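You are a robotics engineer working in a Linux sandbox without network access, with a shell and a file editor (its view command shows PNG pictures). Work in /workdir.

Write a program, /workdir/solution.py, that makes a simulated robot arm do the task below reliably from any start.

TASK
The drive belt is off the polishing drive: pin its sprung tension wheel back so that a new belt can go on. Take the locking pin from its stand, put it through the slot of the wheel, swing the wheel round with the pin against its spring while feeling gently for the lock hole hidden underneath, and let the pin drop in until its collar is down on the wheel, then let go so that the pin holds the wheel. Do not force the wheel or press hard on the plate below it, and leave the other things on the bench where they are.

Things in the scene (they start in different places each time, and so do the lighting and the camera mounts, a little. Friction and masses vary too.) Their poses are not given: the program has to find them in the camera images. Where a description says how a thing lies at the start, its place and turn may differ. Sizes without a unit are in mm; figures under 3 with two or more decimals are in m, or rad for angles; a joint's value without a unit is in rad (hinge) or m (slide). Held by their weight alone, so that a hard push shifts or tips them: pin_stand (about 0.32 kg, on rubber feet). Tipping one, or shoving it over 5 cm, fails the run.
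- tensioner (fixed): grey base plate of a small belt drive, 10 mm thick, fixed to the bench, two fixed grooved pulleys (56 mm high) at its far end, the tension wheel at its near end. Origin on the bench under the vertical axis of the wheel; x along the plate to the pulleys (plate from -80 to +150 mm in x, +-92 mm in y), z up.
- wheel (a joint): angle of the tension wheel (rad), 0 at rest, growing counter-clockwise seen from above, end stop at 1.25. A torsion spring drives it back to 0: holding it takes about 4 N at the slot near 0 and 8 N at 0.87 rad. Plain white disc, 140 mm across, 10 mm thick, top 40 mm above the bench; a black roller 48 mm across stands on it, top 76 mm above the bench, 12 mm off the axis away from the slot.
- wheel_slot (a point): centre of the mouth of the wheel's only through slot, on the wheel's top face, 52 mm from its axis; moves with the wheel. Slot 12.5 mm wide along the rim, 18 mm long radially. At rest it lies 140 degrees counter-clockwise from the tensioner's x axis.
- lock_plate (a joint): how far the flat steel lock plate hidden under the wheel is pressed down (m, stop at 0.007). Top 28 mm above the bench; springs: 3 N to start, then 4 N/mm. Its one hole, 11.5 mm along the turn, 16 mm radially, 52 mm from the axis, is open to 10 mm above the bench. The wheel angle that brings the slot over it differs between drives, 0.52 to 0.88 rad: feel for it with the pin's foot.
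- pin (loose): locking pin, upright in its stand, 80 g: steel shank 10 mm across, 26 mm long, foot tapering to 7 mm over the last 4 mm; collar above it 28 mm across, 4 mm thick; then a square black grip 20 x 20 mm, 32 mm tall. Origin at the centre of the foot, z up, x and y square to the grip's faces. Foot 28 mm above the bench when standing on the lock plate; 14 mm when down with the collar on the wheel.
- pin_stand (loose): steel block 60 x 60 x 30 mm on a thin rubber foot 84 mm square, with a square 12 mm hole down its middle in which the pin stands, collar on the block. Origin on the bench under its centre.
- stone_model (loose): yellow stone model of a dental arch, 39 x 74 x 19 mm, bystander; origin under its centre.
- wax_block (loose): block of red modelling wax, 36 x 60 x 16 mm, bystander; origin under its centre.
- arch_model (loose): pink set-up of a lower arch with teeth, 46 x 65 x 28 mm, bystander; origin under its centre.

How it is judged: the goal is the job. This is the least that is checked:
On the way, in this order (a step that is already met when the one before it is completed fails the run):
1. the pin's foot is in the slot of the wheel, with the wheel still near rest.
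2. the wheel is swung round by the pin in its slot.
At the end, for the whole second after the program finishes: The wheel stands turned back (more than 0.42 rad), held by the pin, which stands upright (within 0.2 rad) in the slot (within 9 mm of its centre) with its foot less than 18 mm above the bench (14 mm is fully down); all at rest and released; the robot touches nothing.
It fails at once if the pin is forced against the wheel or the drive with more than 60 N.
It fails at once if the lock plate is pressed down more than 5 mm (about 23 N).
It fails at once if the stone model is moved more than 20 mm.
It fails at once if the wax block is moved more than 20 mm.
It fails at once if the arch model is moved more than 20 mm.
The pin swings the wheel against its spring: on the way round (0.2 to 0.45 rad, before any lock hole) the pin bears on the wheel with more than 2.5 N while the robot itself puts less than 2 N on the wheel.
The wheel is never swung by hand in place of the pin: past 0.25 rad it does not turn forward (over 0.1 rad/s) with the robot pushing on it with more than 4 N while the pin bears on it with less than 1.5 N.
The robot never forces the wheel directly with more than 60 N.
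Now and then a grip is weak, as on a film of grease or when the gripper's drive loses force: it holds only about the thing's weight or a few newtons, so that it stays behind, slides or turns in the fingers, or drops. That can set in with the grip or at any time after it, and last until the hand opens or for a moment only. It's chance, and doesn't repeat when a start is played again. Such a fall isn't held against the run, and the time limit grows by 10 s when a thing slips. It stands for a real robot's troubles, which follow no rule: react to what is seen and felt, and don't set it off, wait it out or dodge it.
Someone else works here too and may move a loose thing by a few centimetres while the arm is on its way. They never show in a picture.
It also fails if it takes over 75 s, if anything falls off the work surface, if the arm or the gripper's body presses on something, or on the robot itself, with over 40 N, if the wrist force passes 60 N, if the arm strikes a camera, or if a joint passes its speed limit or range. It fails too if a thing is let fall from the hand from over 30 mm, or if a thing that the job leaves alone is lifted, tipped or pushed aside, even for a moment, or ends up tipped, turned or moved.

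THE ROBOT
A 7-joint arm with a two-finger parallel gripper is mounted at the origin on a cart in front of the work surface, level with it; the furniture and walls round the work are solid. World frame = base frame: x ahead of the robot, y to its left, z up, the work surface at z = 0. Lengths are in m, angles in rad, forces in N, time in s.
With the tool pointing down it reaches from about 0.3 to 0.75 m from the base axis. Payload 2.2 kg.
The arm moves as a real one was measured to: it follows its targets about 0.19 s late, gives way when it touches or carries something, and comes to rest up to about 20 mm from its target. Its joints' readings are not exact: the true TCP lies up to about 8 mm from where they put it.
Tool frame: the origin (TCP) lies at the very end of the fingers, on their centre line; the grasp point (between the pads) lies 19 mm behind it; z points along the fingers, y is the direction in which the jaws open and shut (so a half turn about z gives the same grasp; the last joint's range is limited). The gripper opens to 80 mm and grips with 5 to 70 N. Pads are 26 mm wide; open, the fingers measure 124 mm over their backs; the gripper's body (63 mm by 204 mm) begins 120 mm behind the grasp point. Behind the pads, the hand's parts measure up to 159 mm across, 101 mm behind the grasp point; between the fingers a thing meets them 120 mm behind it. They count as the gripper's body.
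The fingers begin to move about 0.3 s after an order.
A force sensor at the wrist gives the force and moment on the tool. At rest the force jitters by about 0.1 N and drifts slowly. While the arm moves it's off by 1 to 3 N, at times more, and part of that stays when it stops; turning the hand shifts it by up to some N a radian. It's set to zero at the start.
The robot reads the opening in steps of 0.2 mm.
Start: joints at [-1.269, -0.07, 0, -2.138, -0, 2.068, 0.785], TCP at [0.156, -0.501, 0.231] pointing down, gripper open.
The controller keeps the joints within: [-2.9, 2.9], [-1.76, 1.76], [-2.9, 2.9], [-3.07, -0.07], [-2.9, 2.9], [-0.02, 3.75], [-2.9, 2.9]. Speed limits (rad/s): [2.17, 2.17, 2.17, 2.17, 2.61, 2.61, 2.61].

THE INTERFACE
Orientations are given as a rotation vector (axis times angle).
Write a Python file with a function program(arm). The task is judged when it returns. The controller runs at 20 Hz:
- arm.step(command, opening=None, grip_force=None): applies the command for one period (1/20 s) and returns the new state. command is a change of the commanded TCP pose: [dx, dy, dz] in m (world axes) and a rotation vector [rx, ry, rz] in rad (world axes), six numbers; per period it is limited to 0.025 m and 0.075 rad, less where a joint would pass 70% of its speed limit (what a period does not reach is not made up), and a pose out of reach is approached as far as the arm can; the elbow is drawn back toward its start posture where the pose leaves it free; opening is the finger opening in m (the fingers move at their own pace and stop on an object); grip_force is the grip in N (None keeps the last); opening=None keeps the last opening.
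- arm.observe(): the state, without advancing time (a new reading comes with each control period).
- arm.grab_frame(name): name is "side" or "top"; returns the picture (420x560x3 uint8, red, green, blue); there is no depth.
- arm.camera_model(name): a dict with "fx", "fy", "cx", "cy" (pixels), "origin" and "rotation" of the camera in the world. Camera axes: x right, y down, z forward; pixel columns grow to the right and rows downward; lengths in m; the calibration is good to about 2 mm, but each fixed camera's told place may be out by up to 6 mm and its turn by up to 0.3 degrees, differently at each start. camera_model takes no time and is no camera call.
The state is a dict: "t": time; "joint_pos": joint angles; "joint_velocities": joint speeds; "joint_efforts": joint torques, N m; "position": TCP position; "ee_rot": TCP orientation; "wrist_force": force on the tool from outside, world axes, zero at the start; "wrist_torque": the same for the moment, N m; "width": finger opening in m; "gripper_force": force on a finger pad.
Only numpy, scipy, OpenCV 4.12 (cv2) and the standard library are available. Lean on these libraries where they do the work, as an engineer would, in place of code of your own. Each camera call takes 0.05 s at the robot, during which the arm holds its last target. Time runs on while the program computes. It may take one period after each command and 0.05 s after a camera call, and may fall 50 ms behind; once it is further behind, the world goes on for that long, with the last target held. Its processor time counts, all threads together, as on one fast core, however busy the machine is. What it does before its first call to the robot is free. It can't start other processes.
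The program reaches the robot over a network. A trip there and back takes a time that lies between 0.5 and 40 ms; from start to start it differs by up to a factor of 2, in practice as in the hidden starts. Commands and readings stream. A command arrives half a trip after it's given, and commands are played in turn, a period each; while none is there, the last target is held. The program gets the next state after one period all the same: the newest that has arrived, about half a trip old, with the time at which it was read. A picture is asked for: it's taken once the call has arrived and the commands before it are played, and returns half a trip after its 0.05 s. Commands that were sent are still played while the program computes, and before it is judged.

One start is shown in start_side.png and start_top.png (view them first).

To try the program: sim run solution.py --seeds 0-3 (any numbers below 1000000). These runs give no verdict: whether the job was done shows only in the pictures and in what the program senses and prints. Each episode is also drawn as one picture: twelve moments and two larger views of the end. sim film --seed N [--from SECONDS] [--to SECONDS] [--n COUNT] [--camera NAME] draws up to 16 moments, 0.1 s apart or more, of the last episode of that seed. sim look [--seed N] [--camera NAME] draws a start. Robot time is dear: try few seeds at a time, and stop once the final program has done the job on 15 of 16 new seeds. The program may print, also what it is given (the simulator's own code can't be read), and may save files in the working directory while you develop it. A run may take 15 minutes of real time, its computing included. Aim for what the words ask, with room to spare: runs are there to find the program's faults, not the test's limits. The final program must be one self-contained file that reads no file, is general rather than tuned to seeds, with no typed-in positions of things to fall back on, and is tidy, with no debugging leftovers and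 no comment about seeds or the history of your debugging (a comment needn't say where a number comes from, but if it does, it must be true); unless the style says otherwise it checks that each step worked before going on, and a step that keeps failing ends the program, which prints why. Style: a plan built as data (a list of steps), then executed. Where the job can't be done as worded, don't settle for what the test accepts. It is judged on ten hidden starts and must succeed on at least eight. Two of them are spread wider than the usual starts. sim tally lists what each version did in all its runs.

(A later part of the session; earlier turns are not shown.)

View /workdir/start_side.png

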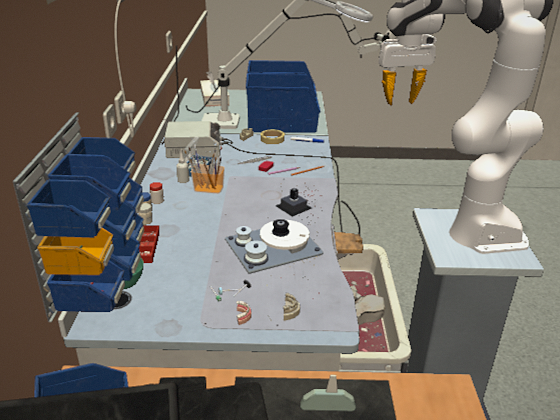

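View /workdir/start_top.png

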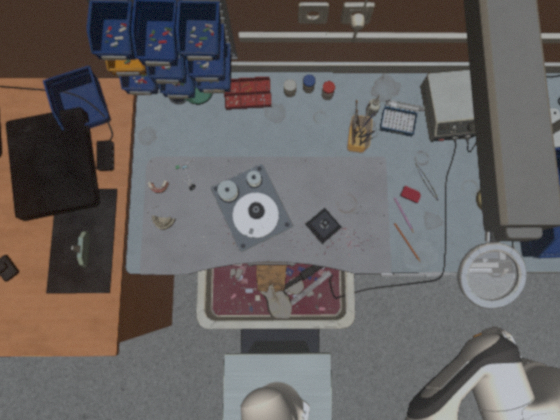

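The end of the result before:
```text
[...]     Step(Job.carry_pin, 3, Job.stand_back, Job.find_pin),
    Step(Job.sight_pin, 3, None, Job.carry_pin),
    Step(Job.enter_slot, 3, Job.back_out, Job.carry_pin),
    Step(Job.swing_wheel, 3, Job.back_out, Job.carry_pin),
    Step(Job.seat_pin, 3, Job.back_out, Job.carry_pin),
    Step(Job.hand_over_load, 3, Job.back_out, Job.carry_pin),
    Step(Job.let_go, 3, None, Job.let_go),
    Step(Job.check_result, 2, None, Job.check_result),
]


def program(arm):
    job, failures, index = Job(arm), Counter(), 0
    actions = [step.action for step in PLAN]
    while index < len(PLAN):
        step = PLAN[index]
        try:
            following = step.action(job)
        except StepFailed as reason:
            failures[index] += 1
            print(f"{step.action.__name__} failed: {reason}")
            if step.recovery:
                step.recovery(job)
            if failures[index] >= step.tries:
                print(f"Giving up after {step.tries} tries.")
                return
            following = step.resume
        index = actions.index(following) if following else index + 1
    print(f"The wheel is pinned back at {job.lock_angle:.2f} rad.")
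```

```bash
cd /workdir; grep -n -i -e dbg -e seed -e pickle -e 'open(' solution.py; sim run solution.py --seeds 5000-5015 | sed 's/peaks (.*)://' | grep -v printed: > final.txt; grep -v drawn final.txt; python3 - <<'E'
import re,cv2,numpy as np
A=[cv2.resize(cv2.imread(f)[830:1050,760:1010],None,fx=1.8,fy=1.8,interpolation=cv2.INTER_CUBIC) for f in re.findall(r'picture: (\S+)',open('final.txt').read())];print(len(A))
A+=[A[0]*0]*(-len(A)%4)
cv2.imwrite('t.png',np.vstack([np.hstack(A[k:k+4]) for k in range(0,len(A),4)]))
E
```

View /workdir/t.png

```text
seed 5000: ran (26.68 s, 0.67 s of it while the program computed)
   {'wrist_N': 12.12, 'joint_speed': 0.55}
    The wheel is pinned back at 0.54 rad.
seed 5001: ran (28.07 s, 1.05 s of it while the program computed)
   {'wrist_N': 13.3, 'joint_speed': 0.51}
    The wheel is pinned back at 0.61 rad.
seed 5002: ran (29.1 s, 1.13 s of it while the program computed)
   {'wrist_N': 13.42, 'joint_speed': 0.59}
    The wheel is pinned back at 0.57 rad.
seed 5003: ran (31.47 s, 0.87 s of it while the program computed)
   {'wrist_N': 12.39, 'joint_speed': 0.35}
    start_lift failed: the grip has gone weak
    The wheel is pinned back at 0.53 rad.
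seed 5004: ran (29.13 s, 0.88 s of it while the program computed)
   {'wrist_N': 12.28, 'joint_speed': 0.35}
    The wheel is pinned back at 0.63 rad.
seed 5005: ran (26.98 s, 0.88 s of it while the program computed)
   {'wrist_N': 11.59, 'joint_speed': 0.56}
    The wheel is pinned back at 0.63 rad.
seed 5006: ran (28.27 s, 0.97 s of it while the program computed)
   {'wrist_N': 11.51, 'joint_speed': 0.36}
    The wheel is pinned back at 0.55 rad.
seed 5007: ran (29.58 s, 1.06 s of it while the program computed)
   {'wrist_N': 12.65, 'joint_speed': 0.69}
    The wheel is pinned back at 0.59 rad.
seed 5008: ran (31.29 s, 0.78 s of it while the program computed)
   {'wrist_N': 13.72, 'joint_speed': 0.61}
    The wheel is pinned back at 0.83 rad.
seed 5009: ran (29.72 s, 0.67 s of it while the program computed)
   {'wrist_N': 13.15, 'joint_speed': 0.37}
    The wheel is pinned back at 0.81 rad.
seed 5010: ran (28.71 s, 0.83 s of it while the program computed)
   {'wrist_N': 13.6, 'joint_speed': 0.58}
    The wheel is pinned back at 0.78 rad.
seed 5011: ran (28.52 s, 1.17 s of it while the program computed)
   {'wrist_N': 13.83, 'joint_speed': 0.69}
    The wheel is pinned back at 0.70 rad.
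seed 5012: ran (29.19 s, 0.91 s of it while the program computed)
   {'wrist_N': 13.04, 'joint_speed': 0.56}
    The wheel is pinned back at 0.58 rad.
seed 5013: ran (28.54 s, 1.12 s of it while the program computed)
   {'wrist_N': 14.4, 'joint_speed': 0.6}
    The wheel is pinned back at 0.58 rad.
seed 5014: ran (29.07 s, 1.08 s of it while the program computed)
   {'wrist_N': 15.56, 'joint_speed': 0.49}
    The wheel is pinned back at 0.80 rad.
seed 5015: ran (29.43 s, 0.87 s of it while the program computed)
   {'wrist_N': 13.14, 'joint_speed': 0.57}
    The wheel is pinned back at 0.83 rad.
16 run
16
```

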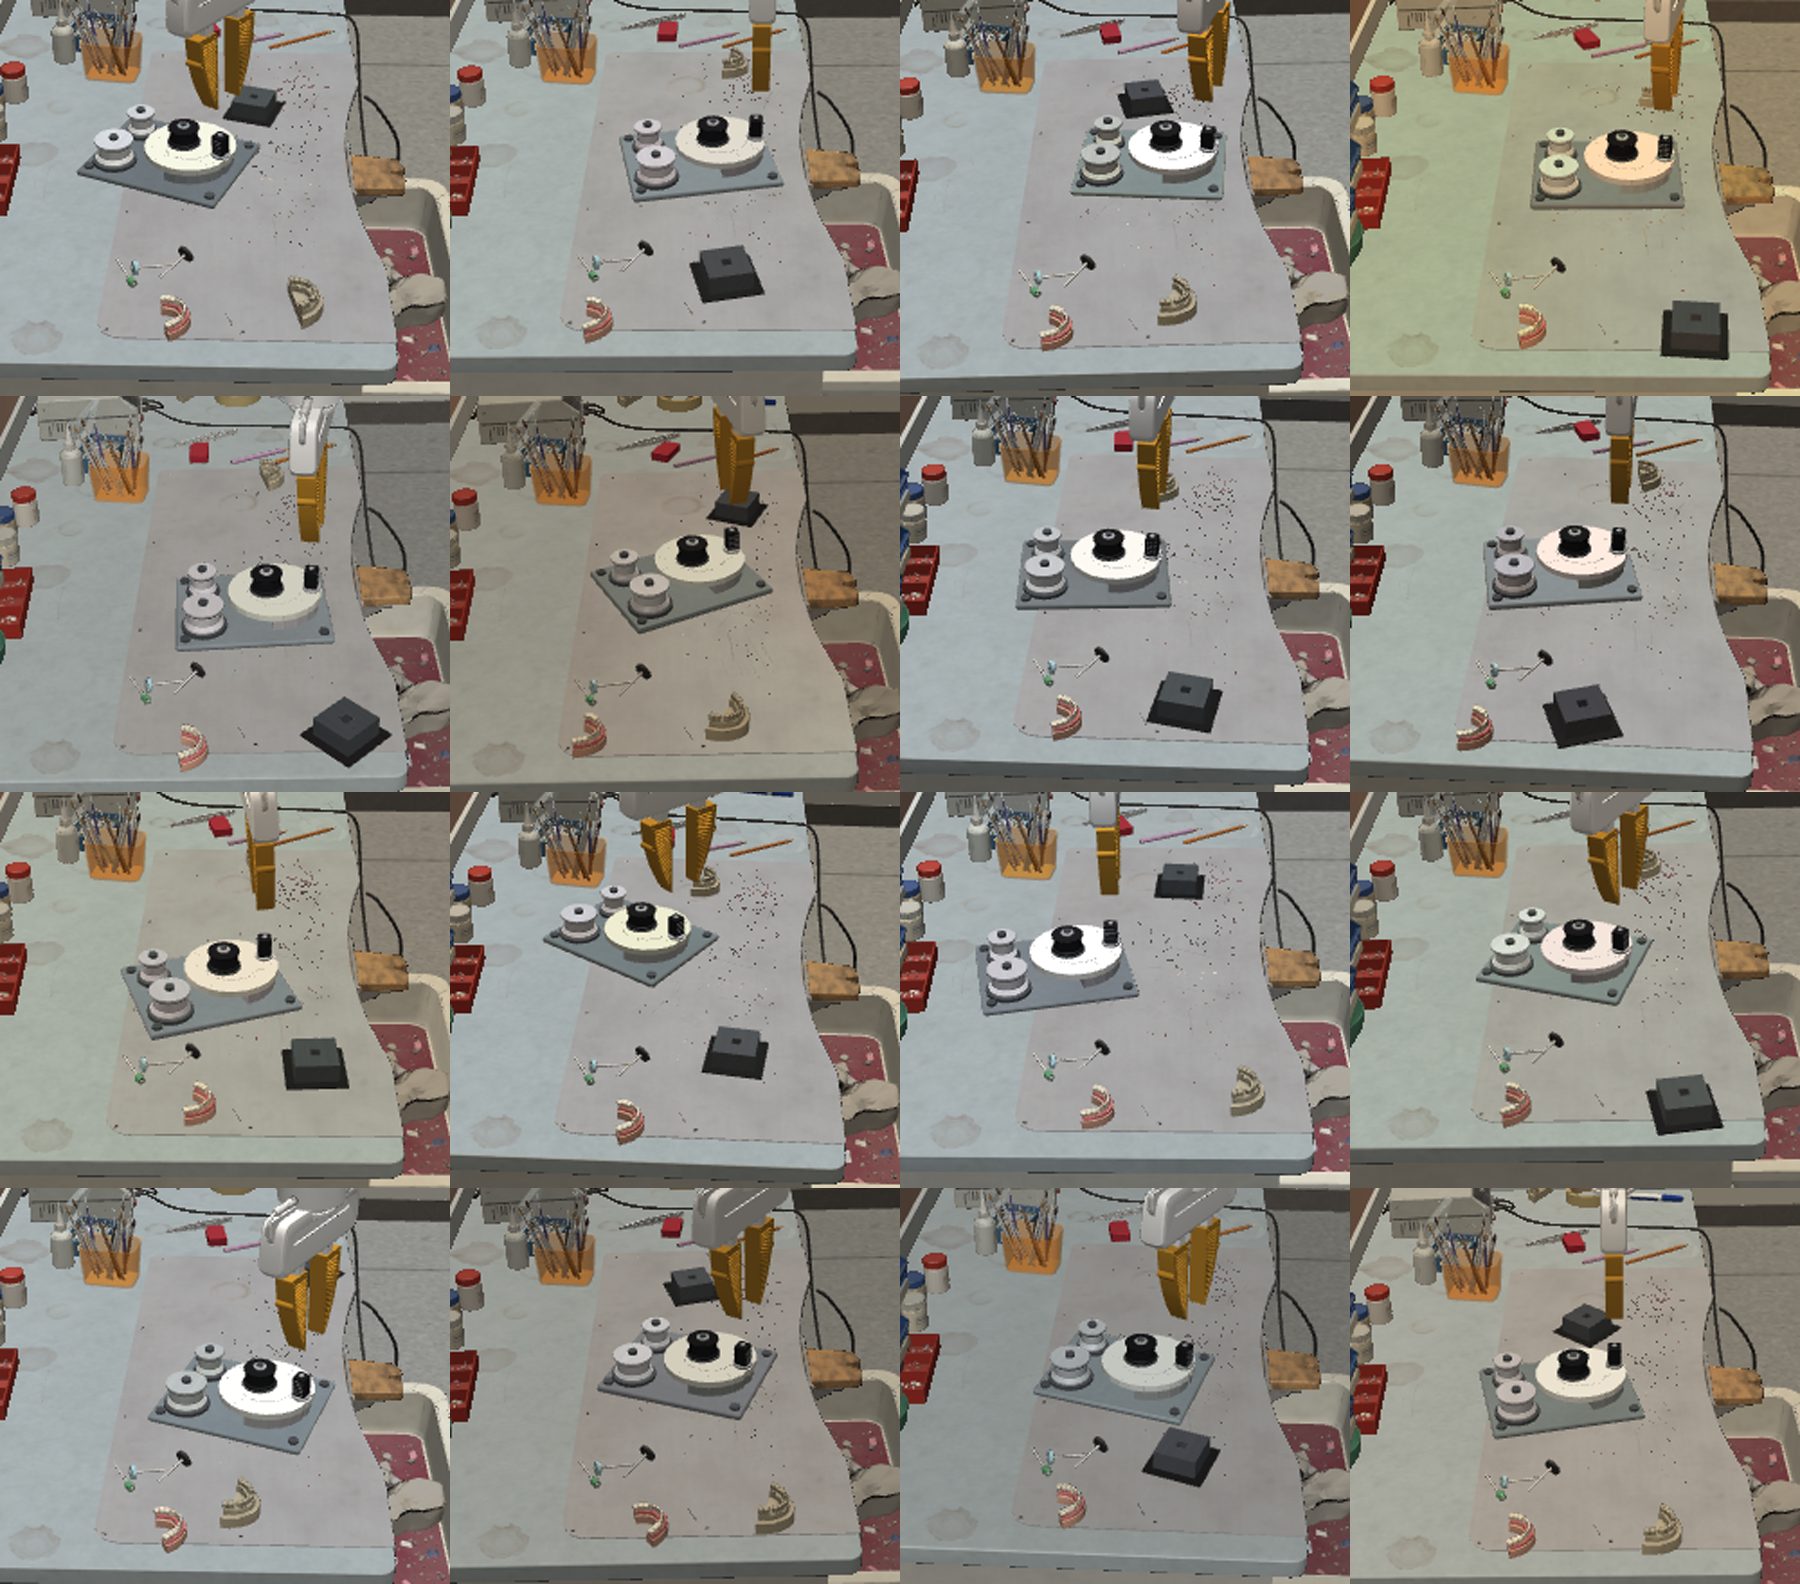

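```bash
cd /workdir; sim tally | cut -c1-200
```

```text
versions 1-7: 33 runs
version 8, dev.py: 4 runs, on seeds 19-22; peak wrist force 16 N, highest fall 69 mm, largest shift of a thing to be left alone 3 mm
version 9, dev.py: 2 runs, on seeds 23-24; peak wrist force 13 N, highest fall 0 mm, largest shift of a thing to be left alone 0 mm
version 10, dev.py: 1 runs, on seeds 23; peak wrist force 6 N, highest fall 0 mm, largest shift of a thing to be left alone 0 mm
version 11, dev.py: 1 runs, on seeds 22; peak wrist force 13 N, highest fall 73 mm, largest shift of a thing to be left alone 0 mm
version 12, dev.py: 2 runs, on seeds 23-24; peak wrist force 10 N, highest fall 0 mm, largest shift of a thing to be left alone 0 mm
version 13, dev.py: 2 runs, on seeds 25-26; peak wrist force 13 N, highest fall 23 mm, largest shift of a thing to be left alone 3 mm
version 14, dev.py: 2 runs, on seeds 23-24; peak wrist force 18 N, highest fall 0 mm, largest shift of a thing to be left alone 0 mm
version 15, dev.py: 3 runs, on seeds 25-27; peak wrist force 12 N, highest fall 10 mm, largest shift of a thing to be left alone 4 mm
version 16, dev.py: 2 runs, on seeds 25-26; peak wrist force 13 N, highest fall 0 mm, largest shift of a thing to be left alone 3 mm
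version 17, dev.py: 12 runs, on seeds 28-39; peak wrist force 16 N, highest fall 0 mm, largest shift of a thing to be left alone 2 mm
version 18, dev.py: 4 runs, on seeds 40-43; peak wrist force 14 N, highest fall 0 mm, largest shift of a thing to be left alone 4 mm
version 19, solution.py as it stands: 16 runs, on seeds 5000-5015; peak wrist force 16 N, highest fall 0 mm, largest shift of a thing to be left alone 4 mm
```

```bash
cd /workdir; cat > lf.py <<'E'
import pickle,sys,numpy as np
np.set_printoptions(precision=1,suppress=True,floatmode='fixed')
L=pickle.load(open('d/r%s.pkl'%sys.argv[1],'rb'))[0];i=[l[0] for l in L].index('grip_pin');p0=L[i][1]['position']
for t,s,g,c,z,*_ in L[i-24:i+46:2]: print(t[:6],(s['position']-p0)*1e3,(g-p0)*1e3,s['wrist_force']-z,'%.1f'%(s['width']*1e3))
E
python3 lf.py 323746; python3 lf.py 326519 | tail -20
```

```text
stradd [ 1.0 -0.0 -0.0] [-0.9 -0.2  0.7] [ 0.2 -0.3  0.1] 50.0
stradd [ 0.9 -0.4  0.6] [-0.9 -0.2  0.7] [ 0.3 -0.3  0.1] 50.0
stradd [ 0.6 -1.0  0.6] [-0.9 -0.2  0.7] [ 0.3 -0.0  0.3] 50.0
stradd [ 0.1 -1.4  0.3] [-0.9 -0.2  0.7] [-0.1 -0.1  0.3] 50.0
stradd [-0.1 -1.4  0.1] [-0.9 -0.2  0.7] [ 0.1  0.0 -0.0] 50.0
stradd [-0.1 -1.0  0.1] [-0.9 -0.2  0.7] [ 0.0 -0.4  0.2] 50.0
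stradd [ 0.1 -0.5  0.1] [-0.9 -0.2  0.7] [ 0.2 -0.2  0.3] 50.0
stradd [ 0.2 -0.1  0.1] [-0.9 -0.2  0.7] [0.3 0.3 0.4] 50.0
stradd [ 0.2 -0.3  0.0] [-0.9 -0.2  0.7] [0.2 0.2 0.4] 50.0
stradd [-0.0 -0.8  0.0] [-0.9 -0.2  0.7] [0.1 0.1 0.3] 50.0
stradd [-0.2 -1.1  0.0] [-0.9 -0.2  0.7] [ 0.2 -0.1  0.3] 50.0
stradd [-0.2 -0.9 -0.0] [-0.9 -0.2  0.7] [0.1 0.0 0.1] 50.0
grip_p [0.0 0.0 0.0] [-0.9 -0.2  0.7] [ 0.2 -0.1  0.3] 50.0
grip_p [ 0.0 -0.0  0.1] [-0.9 -0.2  0.7] [ 0.1 -0.1 -0.1] 50.0
grip_p [-0.1 -0.4  0.1] [-0.9 -0.2  0.7] [ 0.3 -0.4  0.1] 50.0
grip_p [-0.2 -0.8  0.2] [-0.9 -0.2  0.7] [-0.0 -0.1  0.3] 48.4
grip_p [-0.3 -0.8  0.3] [-0.9 -0.2  0.7] [ 0.1 -0.1  0.4] 40.0
grip_p [-0.3 -0.6  0.3] [-0.9 -0.2  0.7] [0.3 0.1 0.4] 30.2
grip_p [-0.2 -0.6  0.4] [-0.9 -0.2  0.7] [ 0.6 -2.6  1.0] 20.2
grip_p [-0.6 -1.2  0.5] [-0.9 -0.2  0.7] [ 0.4 -0.3  0.1] 17.8
grip_p [-0.6 -1.1  0.5] [-0.9 -0.2  0.7] [-0.2 -0.4  0.3] 17.8
start_ [-0.5 -1.0  0.5] [-0.9 -0.2  2.4] [ 0.1 -0.2  0.2] 17.8
start_ [-0.9 -0.8  0.7] [-0.9 -0.2  6.4] [ 1.0 -0.9 -1.2] 17.8
start_ [-1.9 -0.3  2.1] [-0.9 -0.2 11.1] [ 1.0 -0.5 -2.3] 17.8
start_ [-2.4  0.2  5.1] [-0.9 -0.2 15.1] [ 0.6 -1.3 -2.1] 17.8
start_ [-2.5  0.2  9.6] [-0.9 -0.2 16.7] [ 0.2 -1.2 -2.0] 17.8
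lift_p [-2.5  0.2 14.5] [-0.9 -0.2 18.7] [ 0.7 -0.4 -0.3] 17.8
lift_p [-2.5  0.2 18.4] [-0.9 -0.2 23.4] [ 0.6 -1.1 -0.2] 17.8
lift_p [-2.6  0.2 21.3] [-0.9 -0.2 28.6] [ 0.9 -0.2 -1.0] 17.8
lift_p [-3.0  0.6 24.3] [-0.9 -0.2 32.2] [ 0.1  0.3 -0.2] 17.8
lift_p [-3.4  1.1 27.9] [-0.9 -0.2 33.5] [ 0.4 -0.2 -0.2] 17.8
lift_p [-3.4  1.2 31.4] [-0.9 -0.2 39.0] [-0.3 -0.1 -1.2] 17.8
lift_p [-3.2  1.3 34.9] [-0.9 -0.2 48.3] [-0.4  0.1 -1.1] 17.8
lift_p [-3.0  1.2 39.8] [-0.9 -0.2 59.4] [-0.7 -0.2 -0.8] 17.8
lift_p [-2.4  0.9 47.5] [-0.9 -0.2 70.5] [ 0.3  0.3 -1.0] 17.8
grip_p [-0.3 -0.4 -0.1] [-1.0  0.2  0.6] [-0.0  0.2  0.2] 48.4
grip_p [-0.4 -0.5 -0.1] [-1.0  0.2  0.6] [-0.1 -0.1  0.2] 40.0
grip_p [-0.3 -0.3 -0.1] [-1.0  0.2  0.6] [ 0.1  0.3 -0.0] 30.2
grip_p [-0.3 -0.3  0.1] [-1.0  0.2  0.6] [ 1.5 -2.3  0.1] 20.2
grip_p [-0.9 -0.9  0.1] [-1.0  0.2  0.6] [ 0.5 -0.2  0.3] 18.0
grip_p [-0.9 -0.7  0.1] [-1.0  0.2  0.6] [-0.0 -0.4 -0.1] 18.0
start_ [-0.9 -0.7  0.1] [-1.0  0.2  2.3] [ 0.1 -0.8  0.0] 18.0
start_ [-1.2 -0.6  0.3] [-1.0  0.2  6.2] [ 0.9 -1.0 -1.0] 18.0
start_ [-2.1 -0.1  1.6] [-1.0  0.2 11.0] [ 0.9 -0.2 -1.9] 18.0
start_ [-2.6  0.5  4.6] [-1.0  0.2 14.9] [ 0.6 -1.3 -1.9] 18.0
start_ [-2.7  0.5  9.1] [-1.0  0.2 16.6] [ 0.6 -1.4 -1.1] 18.0
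lift_p [-2.7  0.5 14.0] [-1.0  0.2 18.6] [ 0.5 -0.4 -0.9] 18.0
lift_p [-2.7  0.5 18.0] [-1.0  0.2 23.3] [ 0.9 -0.9 -1.5] 18.0
lift_p [-2.7  0.6 21.0] [-1.0  0.2 28.4] [ 0.3 -0.9 -1.6] 18.0
lift_p [-3.1  1.1 24.2] [-1.0  0.2 32.0] [-0.4 -0.6 -0.7] 18.0
lift_p [-3.3  1.8 27.8] [-1.0  0.2 33.4] [-0.4  0.2 -1.2] 18.0
lift_p [-3.2  2.1 31.4] [-1.0  0.2 38.9] [ 0.1  0.3 -0.7] 18.0
lift_p [-3.0  2.2 34.8] [-1.0  0.2 48.1] [ 0.1  0.1 -1.7] 18.0
lift_p [-2.8  2.0 39.7] [-1.0  0.2 59.2] [-0.2  0.7 -1.8] 18.0
lift_p [-2.4  1.5 47.4] [-1.0  0.2 70.3] [-0.3  0.0 -0.9] 18.0
```

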